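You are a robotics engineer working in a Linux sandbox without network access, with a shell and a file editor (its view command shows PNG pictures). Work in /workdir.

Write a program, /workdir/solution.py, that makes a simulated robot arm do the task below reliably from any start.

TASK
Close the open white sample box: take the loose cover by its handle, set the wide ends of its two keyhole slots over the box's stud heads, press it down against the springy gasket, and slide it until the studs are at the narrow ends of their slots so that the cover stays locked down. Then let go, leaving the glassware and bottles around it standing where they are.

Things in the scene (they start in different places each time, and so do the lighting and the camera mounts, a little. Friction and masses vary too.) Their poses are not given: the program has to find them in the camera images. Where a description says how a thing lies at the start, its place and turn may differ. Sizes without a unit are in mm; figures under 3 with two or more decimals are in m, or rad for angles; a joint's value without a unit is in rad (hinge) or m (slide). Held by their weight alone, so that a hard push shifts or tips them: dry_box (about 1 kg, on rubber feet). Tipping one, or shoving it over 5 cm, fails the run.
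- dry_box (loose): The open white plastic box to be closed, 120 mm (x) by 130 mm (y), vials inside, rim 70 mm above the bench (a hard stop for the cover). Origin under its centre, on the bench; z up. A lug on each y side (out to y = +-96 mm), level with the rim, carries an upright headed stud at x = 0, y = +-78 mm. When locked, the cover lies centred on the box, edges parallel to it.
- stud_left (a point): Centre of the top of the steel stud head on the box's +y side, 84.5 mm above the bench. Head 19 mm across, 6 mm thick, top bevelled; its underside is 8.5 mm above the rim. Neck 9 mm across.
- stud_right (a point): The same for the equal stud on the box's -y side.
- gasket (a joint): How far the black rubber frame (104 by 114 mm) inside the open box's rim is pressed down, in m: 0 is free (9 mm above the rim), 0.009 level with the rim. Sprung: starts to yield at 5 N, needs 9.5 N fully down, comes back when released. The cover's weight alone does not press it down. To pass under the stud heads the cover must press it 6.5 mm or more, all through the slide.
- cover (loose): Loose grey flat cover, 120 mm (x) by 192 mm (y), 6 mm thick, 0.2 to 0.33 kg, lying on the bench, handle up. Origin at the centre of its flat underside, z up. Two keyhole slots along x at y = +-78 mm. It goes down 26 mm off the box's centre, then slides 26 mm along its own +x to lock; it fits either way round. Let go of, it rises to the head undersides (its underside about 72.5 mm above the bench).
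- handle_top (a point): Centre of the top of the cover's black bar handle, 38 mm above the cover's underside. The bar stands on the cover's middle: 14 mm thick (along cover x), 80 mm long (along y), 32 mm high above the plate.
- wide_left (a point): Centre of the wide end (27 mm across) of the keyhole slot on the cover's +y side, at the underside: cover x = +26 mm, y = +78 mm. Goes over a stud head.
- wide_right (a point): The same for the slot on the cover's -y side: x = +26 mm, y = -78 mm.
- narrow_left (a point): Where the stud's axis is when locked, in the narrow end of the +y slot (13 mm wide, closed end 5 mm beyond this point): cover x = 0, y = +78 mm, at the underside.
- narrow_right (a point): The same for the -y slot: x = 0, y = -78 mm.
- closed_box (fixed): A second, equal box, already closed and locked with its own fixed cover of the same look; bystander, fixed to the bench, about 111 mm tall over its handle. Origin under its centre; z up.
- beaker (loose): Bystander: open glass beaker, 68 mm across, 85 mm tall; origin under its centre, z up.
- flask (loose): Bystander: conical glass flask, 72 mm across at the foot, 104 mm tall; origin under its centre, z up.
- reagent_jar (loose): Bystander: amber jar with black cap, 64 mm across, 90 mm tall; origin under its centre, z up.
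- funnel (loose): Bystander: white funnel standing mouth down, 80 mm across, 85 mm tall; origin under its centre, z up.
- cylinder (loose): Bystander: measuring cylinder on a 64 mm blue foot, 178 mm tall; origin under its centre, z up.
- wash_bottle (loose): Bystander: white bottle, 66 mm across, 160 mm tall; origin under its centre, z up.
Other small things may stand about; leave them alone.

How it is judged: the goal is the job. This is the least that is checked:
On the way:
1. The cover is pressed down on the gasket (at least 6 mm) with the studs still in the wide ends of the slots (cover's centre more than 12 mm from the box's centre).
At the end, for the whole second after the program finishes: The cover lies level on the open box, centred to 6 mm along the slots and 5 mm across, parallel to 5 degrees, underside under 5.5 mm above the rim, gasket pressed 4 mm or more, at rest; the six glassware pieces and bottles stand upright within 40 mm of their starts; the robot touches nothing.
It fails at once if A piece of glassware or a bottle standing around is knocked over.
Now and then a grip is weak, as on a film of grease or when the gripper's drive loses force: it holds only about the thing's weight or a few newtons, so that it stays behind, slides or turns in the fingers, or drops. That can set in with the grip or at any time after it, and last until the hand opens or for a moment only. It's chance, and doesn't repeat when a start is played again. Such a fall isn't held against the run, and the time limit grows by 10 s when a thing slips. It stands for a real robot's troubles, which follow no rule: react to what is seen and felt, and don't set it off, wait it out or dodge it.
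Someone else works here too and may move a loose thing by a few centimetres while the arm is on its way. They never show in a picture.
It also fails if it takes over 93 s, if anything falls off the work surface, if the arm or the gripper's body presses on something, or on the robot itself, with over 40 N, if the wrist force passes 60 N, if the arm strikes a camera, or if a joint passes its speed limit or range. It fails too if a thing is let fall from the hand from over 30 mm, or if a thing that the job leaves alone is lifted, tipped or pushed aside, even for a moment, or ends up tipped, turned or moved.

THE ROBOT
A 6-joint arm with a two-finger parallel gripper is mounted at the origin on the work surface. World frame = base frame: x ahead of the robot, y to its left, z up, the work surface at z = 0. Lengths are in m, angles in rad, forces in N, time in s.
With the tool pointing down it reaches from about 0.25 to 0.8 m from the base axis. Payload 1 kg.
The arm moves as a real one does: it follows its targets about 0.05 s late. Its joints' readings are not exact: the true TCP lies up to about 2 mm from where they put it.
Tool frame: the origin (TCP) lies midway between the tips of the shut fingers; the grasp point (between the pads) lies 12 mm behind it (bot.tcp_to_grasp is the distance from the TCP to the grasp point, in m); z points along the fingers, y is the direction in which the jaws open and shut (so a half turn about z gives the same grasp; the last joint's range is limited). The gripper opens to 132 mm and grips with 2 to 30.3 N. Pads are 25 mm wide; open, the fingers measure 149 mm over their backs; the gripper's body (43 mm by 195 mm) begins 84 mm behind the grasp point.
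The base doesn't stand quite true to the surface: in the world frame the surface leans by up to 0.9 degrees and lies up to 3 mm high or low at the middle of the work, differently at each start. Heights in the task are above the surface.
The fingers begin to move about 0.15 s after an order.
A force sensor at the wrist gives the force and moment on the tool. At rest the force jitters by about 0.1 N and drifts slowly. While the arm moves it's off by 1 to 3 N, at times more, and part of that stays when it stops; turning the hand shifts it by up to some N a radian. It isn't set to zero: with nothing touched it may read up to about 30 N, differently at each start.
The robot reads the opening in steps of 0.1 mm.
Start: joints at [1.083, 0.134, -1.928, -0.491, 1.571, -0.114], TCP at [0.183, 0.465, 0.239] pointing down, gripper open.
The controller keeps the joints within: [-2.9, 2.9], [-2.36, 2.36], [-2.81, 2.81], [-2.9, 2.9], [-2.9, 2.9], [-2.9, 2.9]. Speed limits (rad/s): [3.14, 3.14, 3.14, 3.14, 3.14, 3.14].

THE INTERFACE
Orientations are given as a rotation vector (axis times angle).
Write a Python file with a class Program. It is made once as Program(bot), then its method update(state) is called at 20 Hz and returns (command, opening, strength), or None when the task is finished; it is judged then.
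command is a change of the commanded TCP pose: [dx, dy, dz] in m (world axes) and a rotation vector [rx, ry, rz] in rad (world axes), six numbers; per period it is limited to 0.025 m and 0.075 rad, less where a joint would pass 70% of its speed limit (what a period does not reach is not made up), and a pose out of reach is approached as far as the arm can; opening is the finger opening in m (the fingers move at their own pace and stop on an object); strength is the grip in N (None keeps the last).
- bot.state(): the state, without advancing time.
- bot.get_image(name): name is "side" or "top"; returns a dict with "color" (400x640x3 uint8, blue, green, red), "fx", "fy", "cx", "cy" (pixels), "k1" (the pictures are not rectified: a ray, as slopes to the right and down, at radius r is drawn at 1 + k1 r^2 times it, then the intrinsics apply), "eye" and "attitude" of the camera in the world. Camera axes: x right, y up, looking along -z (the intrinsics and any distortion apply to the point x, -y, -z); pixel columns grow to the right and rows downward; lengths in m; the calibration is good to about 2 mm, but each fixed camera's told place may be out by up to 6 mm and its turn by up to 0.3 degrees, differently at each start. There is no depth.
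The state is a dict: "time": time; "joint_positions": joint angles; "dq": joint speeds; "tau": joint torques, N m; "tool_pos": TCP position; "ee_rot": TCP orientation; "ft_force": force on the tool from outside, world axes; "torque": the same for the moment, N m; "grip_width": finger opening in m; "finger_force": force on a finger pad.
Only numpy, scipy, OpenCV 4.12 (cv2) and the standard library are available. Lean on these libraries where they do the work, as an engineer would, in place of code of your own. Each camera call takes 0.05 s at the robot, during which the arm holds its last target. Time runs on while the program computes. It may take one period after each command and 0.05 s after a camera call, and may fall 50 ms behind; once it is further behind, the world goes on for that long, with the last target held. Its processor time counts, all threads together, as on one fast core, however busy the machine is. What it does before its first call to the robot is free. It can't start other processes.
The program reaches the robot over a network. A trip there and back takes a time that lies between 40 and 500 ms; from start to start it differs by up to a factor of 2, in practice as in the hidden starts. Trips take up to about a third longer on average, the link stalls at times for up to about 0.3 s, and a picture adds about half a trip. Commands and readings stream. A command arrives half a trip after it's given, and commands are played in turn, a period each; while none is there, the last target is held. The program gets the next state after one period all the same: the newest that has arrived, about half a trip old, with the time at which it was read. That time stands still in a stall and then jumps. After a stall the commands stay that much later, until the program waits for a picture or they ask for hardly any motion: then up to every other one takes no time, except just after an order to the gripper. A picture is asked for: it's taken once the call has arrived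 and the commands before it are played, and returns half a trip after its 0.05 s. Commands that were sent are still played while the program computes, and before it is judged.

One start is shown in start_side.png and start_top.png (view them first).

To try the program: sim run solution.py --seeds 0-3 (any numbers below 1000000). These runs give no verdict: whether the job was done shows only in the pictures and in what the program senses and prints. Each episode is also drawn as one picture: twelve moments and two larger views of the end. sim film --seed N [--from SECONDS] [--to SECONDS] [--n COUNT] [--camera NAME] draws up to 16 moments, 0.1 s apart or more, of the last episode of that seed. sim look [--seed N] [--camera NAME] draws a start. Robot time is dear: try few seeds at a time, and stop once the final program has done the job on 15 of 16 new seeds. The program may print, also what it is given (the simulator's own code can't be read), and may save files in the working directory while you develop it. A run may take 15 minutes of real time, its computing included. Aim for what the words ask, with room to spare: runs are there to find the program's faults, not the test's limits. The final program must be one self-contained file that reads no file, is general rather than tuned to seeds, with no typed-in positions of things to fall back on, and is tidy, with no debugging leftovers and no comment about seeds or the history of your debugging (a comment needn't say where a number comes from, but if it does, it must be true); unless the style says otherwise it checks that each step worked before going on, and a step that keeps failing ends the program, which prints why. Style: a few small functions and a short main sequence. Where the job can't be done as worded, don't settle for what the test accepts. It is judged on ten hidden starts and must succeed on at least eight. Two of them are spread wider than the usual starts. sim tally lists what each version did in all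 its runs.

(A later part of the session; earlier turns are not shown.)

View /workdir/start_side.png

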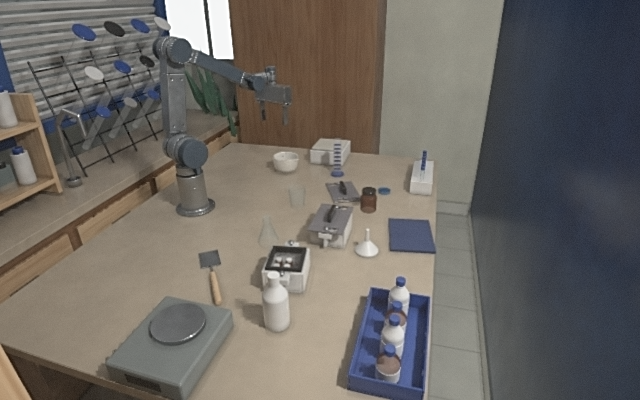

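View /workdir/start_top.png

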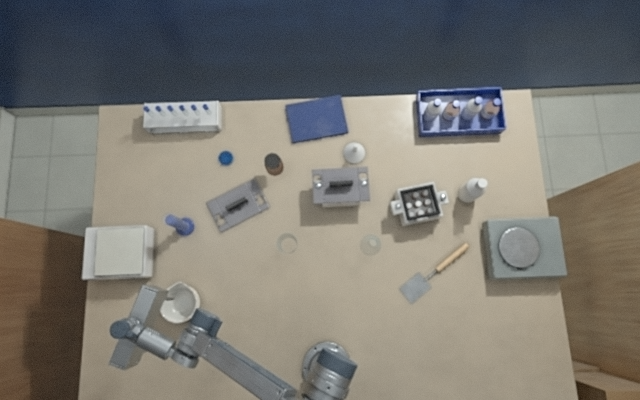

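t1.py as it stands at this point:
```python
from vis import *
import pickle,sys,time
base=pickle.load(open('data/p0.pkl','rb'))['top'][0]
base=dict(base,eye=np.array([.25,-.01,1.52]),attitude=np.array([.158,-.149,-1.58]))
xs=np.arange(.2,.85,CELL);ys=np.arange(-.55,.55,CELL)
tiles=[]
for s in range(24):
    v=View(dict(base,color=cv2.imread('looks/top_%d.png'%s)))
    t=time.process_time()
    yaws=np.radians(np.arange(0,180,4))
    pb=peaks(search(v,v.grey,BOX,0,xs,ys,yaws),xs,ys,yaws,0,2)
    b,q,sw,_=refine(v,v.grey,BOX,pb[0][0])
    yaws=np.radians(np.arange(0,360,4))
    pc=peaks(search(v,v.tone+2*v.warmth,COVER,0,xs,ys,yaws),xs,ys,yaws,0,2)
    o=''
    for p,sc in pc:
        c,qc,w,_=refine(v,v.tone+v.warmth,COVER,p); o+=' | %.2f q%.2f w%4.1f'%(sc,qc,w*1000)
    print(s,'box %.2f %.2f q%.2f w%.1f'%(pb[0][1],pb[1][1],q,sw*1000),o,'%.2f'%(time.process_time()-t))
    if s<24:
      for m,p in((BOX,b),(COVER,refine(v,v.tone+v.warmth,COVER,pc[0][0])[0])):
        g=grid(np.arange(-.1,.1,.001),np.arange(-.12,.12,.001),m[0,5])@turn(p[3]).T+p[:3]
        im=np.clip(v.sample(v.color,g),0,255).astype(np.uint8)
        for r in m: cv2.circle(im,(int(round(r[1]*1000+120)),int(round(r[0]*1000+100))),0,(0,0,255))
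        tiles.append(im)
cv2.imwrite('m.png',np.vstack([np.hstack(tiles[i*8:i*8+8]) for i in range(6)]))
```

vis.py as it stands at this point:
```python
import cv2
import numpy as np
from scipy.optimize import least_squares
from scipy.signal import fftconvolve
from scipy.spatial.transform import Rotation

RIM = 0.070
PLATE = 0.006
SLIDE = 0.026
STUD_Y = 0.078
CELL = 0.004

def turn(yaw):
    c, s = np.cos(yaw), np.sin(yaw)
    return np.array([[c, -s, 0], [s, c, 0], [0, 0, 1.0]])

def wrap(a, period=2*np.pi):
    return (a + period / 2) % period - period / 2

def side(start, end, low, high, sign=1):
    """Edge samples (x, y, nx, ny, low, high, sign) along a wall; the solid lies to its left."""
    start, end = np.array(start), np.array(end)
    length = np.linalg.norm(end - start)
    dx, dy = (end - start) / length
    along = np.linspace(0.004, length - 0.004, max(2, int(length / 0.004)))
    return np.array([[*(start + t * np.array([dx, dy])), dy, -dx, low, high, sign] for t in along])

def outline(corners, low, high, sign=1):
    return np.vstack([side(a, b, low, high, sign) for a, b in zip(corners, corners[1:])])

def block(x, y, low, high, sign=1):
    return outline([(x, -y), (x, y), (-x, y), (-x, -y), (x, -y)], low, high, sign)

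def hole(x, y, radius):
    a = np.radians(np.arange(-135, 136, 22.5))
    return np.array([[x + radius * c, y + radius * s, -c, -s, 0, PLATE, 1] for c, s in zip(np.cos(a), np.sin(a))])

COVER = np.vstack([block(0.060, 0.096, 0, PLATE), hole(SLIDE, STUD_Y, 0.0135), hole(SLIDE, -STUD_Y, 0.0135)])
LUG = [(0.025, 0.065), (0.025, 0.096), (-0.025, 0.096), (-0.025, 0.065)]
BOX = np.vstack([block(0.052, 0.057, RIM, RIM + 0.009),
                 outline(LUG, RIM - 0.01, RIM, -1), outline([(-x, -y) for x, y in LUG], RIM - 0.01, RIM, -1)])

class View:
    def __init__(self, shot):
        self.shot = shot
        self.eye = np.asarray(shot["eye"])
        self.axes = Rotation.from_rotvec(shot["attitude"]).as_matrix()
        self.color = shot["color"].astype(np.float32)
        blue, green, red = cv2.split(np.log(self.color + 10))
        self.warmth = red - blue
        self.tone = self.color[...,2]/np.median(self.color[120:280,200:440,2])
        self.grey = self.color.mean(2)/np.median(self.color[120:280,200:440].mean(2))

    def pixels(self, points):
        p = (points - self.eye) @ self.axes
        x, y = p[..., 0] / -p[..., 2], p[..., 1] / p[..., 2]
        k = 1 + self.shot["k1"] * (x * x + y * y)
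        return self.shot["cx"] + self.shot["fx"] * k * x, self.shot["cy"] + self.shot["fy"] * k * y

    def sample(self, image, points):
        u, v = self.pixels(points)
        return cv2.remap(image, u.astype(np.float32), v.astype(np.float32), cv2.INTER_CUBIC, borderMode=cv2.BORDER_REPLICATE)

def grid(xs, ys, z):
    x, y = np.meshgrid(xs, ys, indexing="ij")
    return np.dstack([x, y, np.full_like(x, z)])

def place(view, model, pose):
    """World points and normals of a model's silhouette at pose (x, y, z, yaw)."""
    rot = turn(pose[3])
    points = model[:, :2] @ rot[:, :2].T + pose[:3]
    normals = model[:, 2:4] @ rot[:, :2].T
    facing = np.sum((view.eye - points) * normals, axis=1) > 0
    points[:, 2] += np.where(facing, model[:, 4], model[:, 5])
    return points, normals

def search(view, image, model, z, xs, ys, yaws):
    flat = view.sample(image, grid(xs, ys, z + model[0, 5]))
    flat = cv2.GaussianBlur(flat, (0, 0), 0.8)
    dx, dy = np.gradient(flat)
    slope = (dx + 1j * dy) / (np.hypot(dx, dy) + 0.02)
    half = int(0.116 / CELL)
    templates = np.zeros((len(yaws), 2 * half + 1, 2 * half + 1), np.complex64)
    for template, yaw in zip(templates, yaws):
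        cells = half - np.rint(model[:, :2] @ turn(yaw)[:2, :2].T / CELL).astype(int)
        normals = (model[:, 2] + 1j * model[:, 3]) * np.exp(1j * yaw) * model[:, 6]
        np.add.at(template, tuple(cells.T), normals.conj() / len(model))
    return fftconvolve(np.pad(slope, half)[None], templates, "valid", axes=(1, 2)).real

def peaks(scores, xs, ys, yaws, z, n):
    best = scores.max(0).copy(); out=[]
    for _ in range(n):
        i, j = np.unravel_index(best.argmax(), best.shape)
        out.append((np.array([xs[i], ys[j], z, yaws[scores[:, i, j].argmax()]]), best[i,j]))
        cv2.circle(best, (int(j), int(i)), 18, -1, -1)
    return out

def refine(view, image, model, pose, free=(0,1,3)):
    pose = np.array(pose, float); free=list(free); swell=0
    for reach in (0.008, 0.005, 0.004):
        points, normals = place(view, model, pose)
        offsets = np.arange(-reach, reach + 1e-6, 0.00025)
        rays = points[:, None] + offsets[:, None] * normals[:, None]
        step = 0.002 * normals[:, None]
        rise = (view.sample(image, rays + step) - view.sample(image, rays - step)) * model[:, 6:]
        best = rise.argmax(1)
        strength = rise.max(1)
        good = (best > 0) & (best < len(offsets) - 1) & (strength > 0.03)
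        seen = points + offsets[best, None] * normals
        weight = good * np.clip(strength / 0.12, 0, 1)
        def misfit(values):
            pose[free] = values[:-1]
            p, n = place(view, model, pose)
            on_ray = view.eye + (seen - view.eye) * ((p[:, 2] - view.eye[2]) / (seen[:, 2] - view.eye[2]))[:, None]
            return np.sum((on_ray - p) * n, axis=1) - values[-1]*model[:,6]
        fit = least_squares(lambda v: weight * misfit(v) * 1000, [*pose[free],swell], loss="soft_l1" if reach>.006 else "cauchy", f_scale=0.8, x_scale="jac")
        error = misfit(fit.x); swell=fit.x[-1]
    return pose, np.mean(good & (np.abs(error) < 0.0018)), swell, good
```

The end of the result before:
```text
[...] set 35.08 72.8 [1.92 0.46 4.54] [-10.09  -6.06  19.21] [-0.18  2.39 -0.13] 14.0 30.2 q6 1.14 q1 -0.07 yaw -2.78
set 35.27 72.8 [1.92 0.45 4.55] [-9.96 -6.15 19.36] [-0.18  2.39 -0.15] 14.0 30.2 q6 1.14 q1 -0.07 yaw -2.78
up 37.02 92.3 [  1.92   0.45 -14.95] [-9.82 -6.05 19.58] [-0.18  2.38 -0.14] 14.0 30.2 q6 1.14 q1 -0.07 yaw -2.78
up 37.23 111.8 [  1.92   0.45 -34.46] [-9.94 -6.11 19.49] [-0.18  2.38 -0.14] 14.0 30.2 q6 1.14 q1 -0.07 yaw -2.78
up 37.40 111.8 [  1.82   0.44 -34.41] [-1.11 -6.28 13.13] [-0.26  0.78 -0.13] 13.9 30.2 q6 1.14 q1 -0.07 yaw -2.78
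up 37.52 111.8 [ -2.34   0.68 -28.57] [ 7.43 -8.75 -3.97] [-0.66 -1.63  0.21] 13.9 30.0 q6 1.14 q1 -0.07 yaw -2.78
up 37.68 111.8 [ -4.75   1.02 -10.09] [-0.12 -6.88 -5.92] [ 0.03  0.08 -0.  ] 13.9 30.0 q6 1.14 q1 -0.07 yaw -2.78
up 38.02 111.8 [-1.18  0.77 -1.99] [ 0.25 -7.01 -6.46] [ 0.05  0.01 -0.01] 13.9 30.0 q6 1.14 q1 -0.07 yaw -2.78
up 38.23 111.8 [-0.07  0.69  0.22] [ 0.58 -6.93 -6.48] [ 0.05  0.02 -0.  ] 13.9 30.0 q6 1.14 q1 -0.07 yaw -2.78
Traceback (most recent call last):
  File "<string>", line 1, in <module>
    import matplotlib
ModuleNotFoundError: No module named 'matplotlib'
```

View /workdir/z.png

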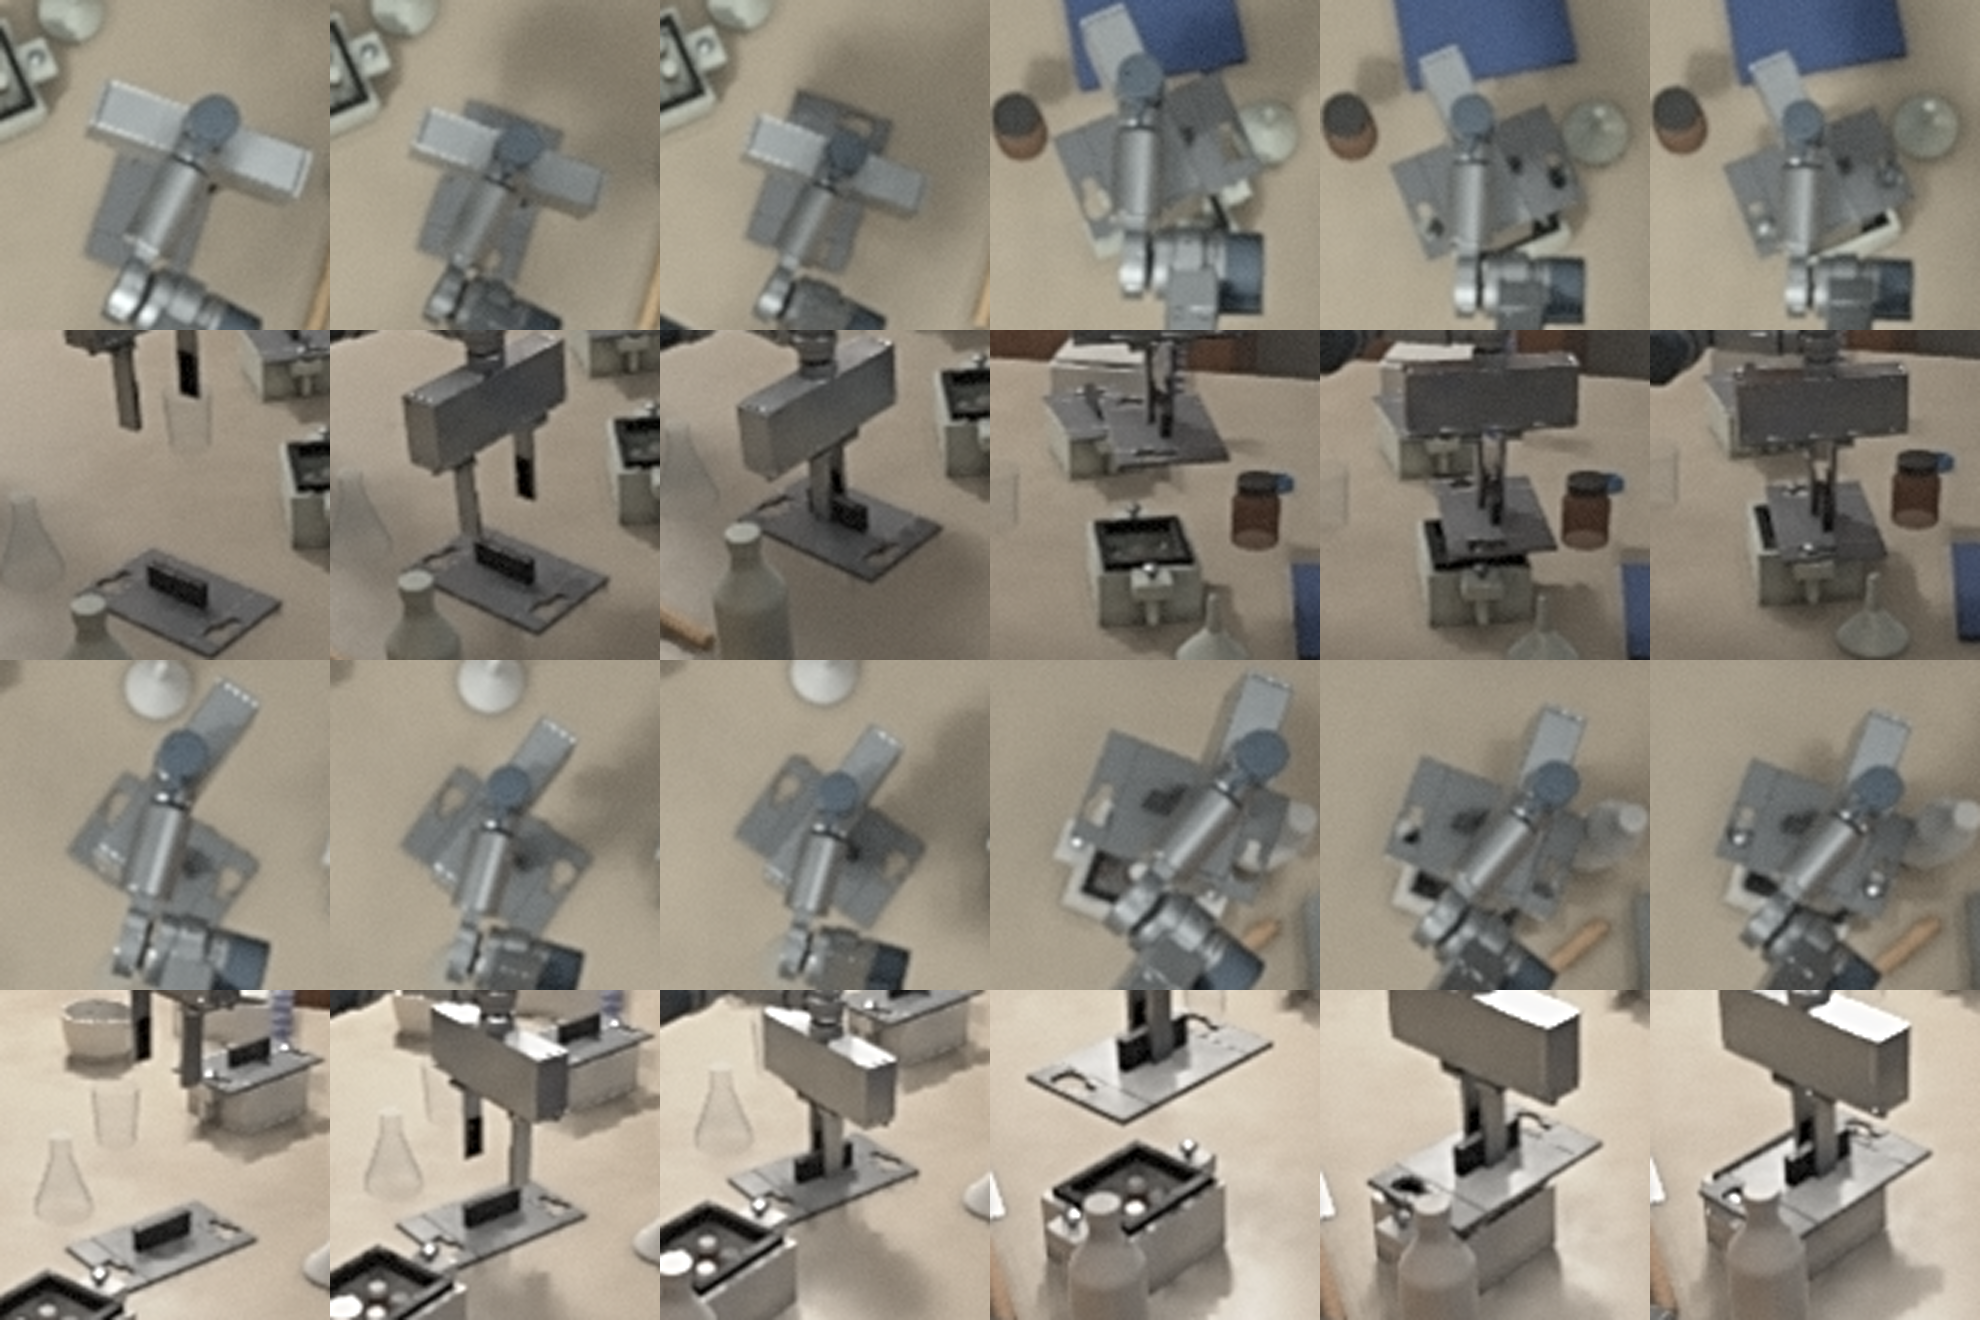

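```bash
cd /workdir; sed -i 's/x_scale="jac")/x_scale=0.001, max_nfev=15)/' vis.py; cat > t2.py <<'E'
from vis import *
import pickle,sys,time
np.set_printoptions(precision=1,suppress=True)
for f in ('data/r2.pkl','data/r3.pkl'):
  log,shots=pickle.load(open(f,'rb'))
  g=[s for s in shots if s[0]=='grip'][0]; zg=g[3][2]
  for tag,top,sd,p,y,st in shots[1:]:
    v=View(top); z=0 if tag in('above','low','grip') else st['tool_pos'][2]-zg
    xs=p[0]+np.arange(-.17,.17,CELL);ys=p[1]+np.arange(-.17,.17,CELL)
    yaws=y+np.radians(np.arange(0,360,4))
    sc=search(v,v.tone+2*v.warmth,COVER,z,xs,ys,yaws)
    pk=peaks(sc,xs,ys,yaws,z,2)
    o=''
    for im in (v.tone+v.warmth,v.tone,v.warmth*2):
        c,q,w,_=refine(v,im,COVER,pk[0][0]); o+=' | %s %.1f q%.2f w%.1f'%((c[:2]-st['tool_pos'][:2])*1000,np.degrees(wrap(c[3]-y)),q,w*1000)
    print(tag,'%.2f %.2f'%(pk[0][1],pk[1][1]),o)
E
python3 t2.py
cat > t3.py <<'E'
from vis import *
import pickle,sys,time
base=pickle.load(open('data/p0.pkl','rb'))['top'][0]
base=dict(base,eye=np.array([.25,-.01,1.52]),attitude=np.array([.158,-.149,-1.58]))
xs=np.arange(.2,.85,CELL);ys=np.arange(-.55,.55,CELL)
tiles=[];t2=[]
for s in range(72):
    v=View(dict(base,color=cv2.imread('looks/top_%d.png'%s)))
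    yaws=np.radians(np.arange(-90,90,4))
    b=refine(v,v.grey,BOX,peaks(search(v,v.grey,BOX,0,xs,ys,yaws),xs,ys,yaws,0,2)[0][0])[0]
    yaws=np.radians(np.arange(0,360,4))
    c=refine(v,v.tone+v.warmth,COVER,peaks(search(v,v.tone+2*v.warmth,COVER,0,xs,ys,yaws),xs,ys,yaws,0,4)[0][0])[0]
    for p,z,T in((b,.075,tiles),(c,.105,t2)):
        g=grid(np.arange(-.15,.15,.0015),np.arange(-.165,.165,.0015),z)@turn(p[3]).T+p[:3]
        im=np.clip(v.sample(v.color,g)*1.2,0,255).astype(np.uint8)
        if T is tiles: cv2.rectangle(im,(110-64,100-57),(110+64,100+57),(0,0,255))
        else: cv2.rectangle(im,(110-14,100-65),(110+14,100+65),(0,0,255))
        cv2.putText(im,str(s),(3,15),0,.5,(0,0,0)); T.append(im)
for n,T in(('m.png',tiles),('z.png',t2)): cv2.imwrite(n,np.vstack([np.hstack(T[i*9:i*9+9]) for i in range(8)]))
E
python3 t3.py
```

View /workdir/m.png

View /workdir/z.png

```text
above 0.50 0.46  | [ 0.4 -1.1] -0.2 q0.47 w1.2 | [ 0.5 -1. ] 0.0 q0.43 w1.4 | [-0.1 -1. ] 0.0 q0.31 w-2.6
low 0.53 0.40  | [ 0.6 -0.8] 0.1 q0.53 w0.6 | [ 0.5 -0.9] 0.0 q0.53 w0.9 | [ 0.7 -0.1] 0.4 q0.37 w-2.9
grip 0.70 0.39  | [4.5 7. ] -0.4 q0.60 w0.8 | [4.5 6.9] -0.3 q0.58 w1.4 | [3.9 7.4] 0.3 q0.46 w-2.3
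over 0.59 0.41  | [-2.  -0.5] -0.0 q0.63 w-0.7 | [-1.7 -0.5] 0.0 q0.62 w-0.8 | [-5.5  2.9] -1.3 q0.31 w-2.1
hover 0.49 0.40  | [-1.6  1. ] 179.8 q0.55 w-0.8 | [-1.6  1. ] 179.7 q0.52 w-0.6 | [-4.4 -1. ] 179.3 q0.40 w-2.4
set 0.50 0.42  | [-1.6  0.8] -0.2 q0.51 w-0.9 | [-1.4  0.8] -0.2 q0.49 w-0.7 | [-0.9  1.1] 2.5 q0.27 w-1.7
above 0.64 0.36  | [0.4 0.1] -0.2 q0.63 w1.7 | [ 0.8 -0.2] -0.1 q0.63 w1.8 | [-0.3  1.2] 0.3 q0.48 w-1.7
low 0.62 0.36  | [-0.1  0. ] 0.0 q0.64 w1.4 | [ 0.2 -0.3] 0.2 q0.59 w1.4 | [-0.9  0.5] -0.1 q0.51 w-2.1
grip 0.72 0.37  | [ 2.9 -1.8] -0.6 q0.70 w1.3 | [ 3.  -2.1] -0.5 q0.64 w1.6 | [ 2.8 -0.9] -0.2 q0.47 w-2.2
over 0.54 0.40  | [4.6 3.8] -0.2 q0.65 w-0.1 | [4.8 3.7] -0.1 q0.66 w-0.1 | [4.3 3.8] 1.4 q0.29 w-1.5
hover 0.47 0.35  | [10.   0.5] -1.0 q0.37 w0.8 | [5.5 2.9] 0.2 q0.54 w-0.2 | [5.6 1.6] -0.9 q0.33 w-1.4
set 0.46 0.36  | [5.1 2.8] -0.1 q0.51 w-0.1 | [4.9 2.7] -0.2 q0.52 w0.2 | [4.  2.6] -1.4 q0.34 w-1.4
```

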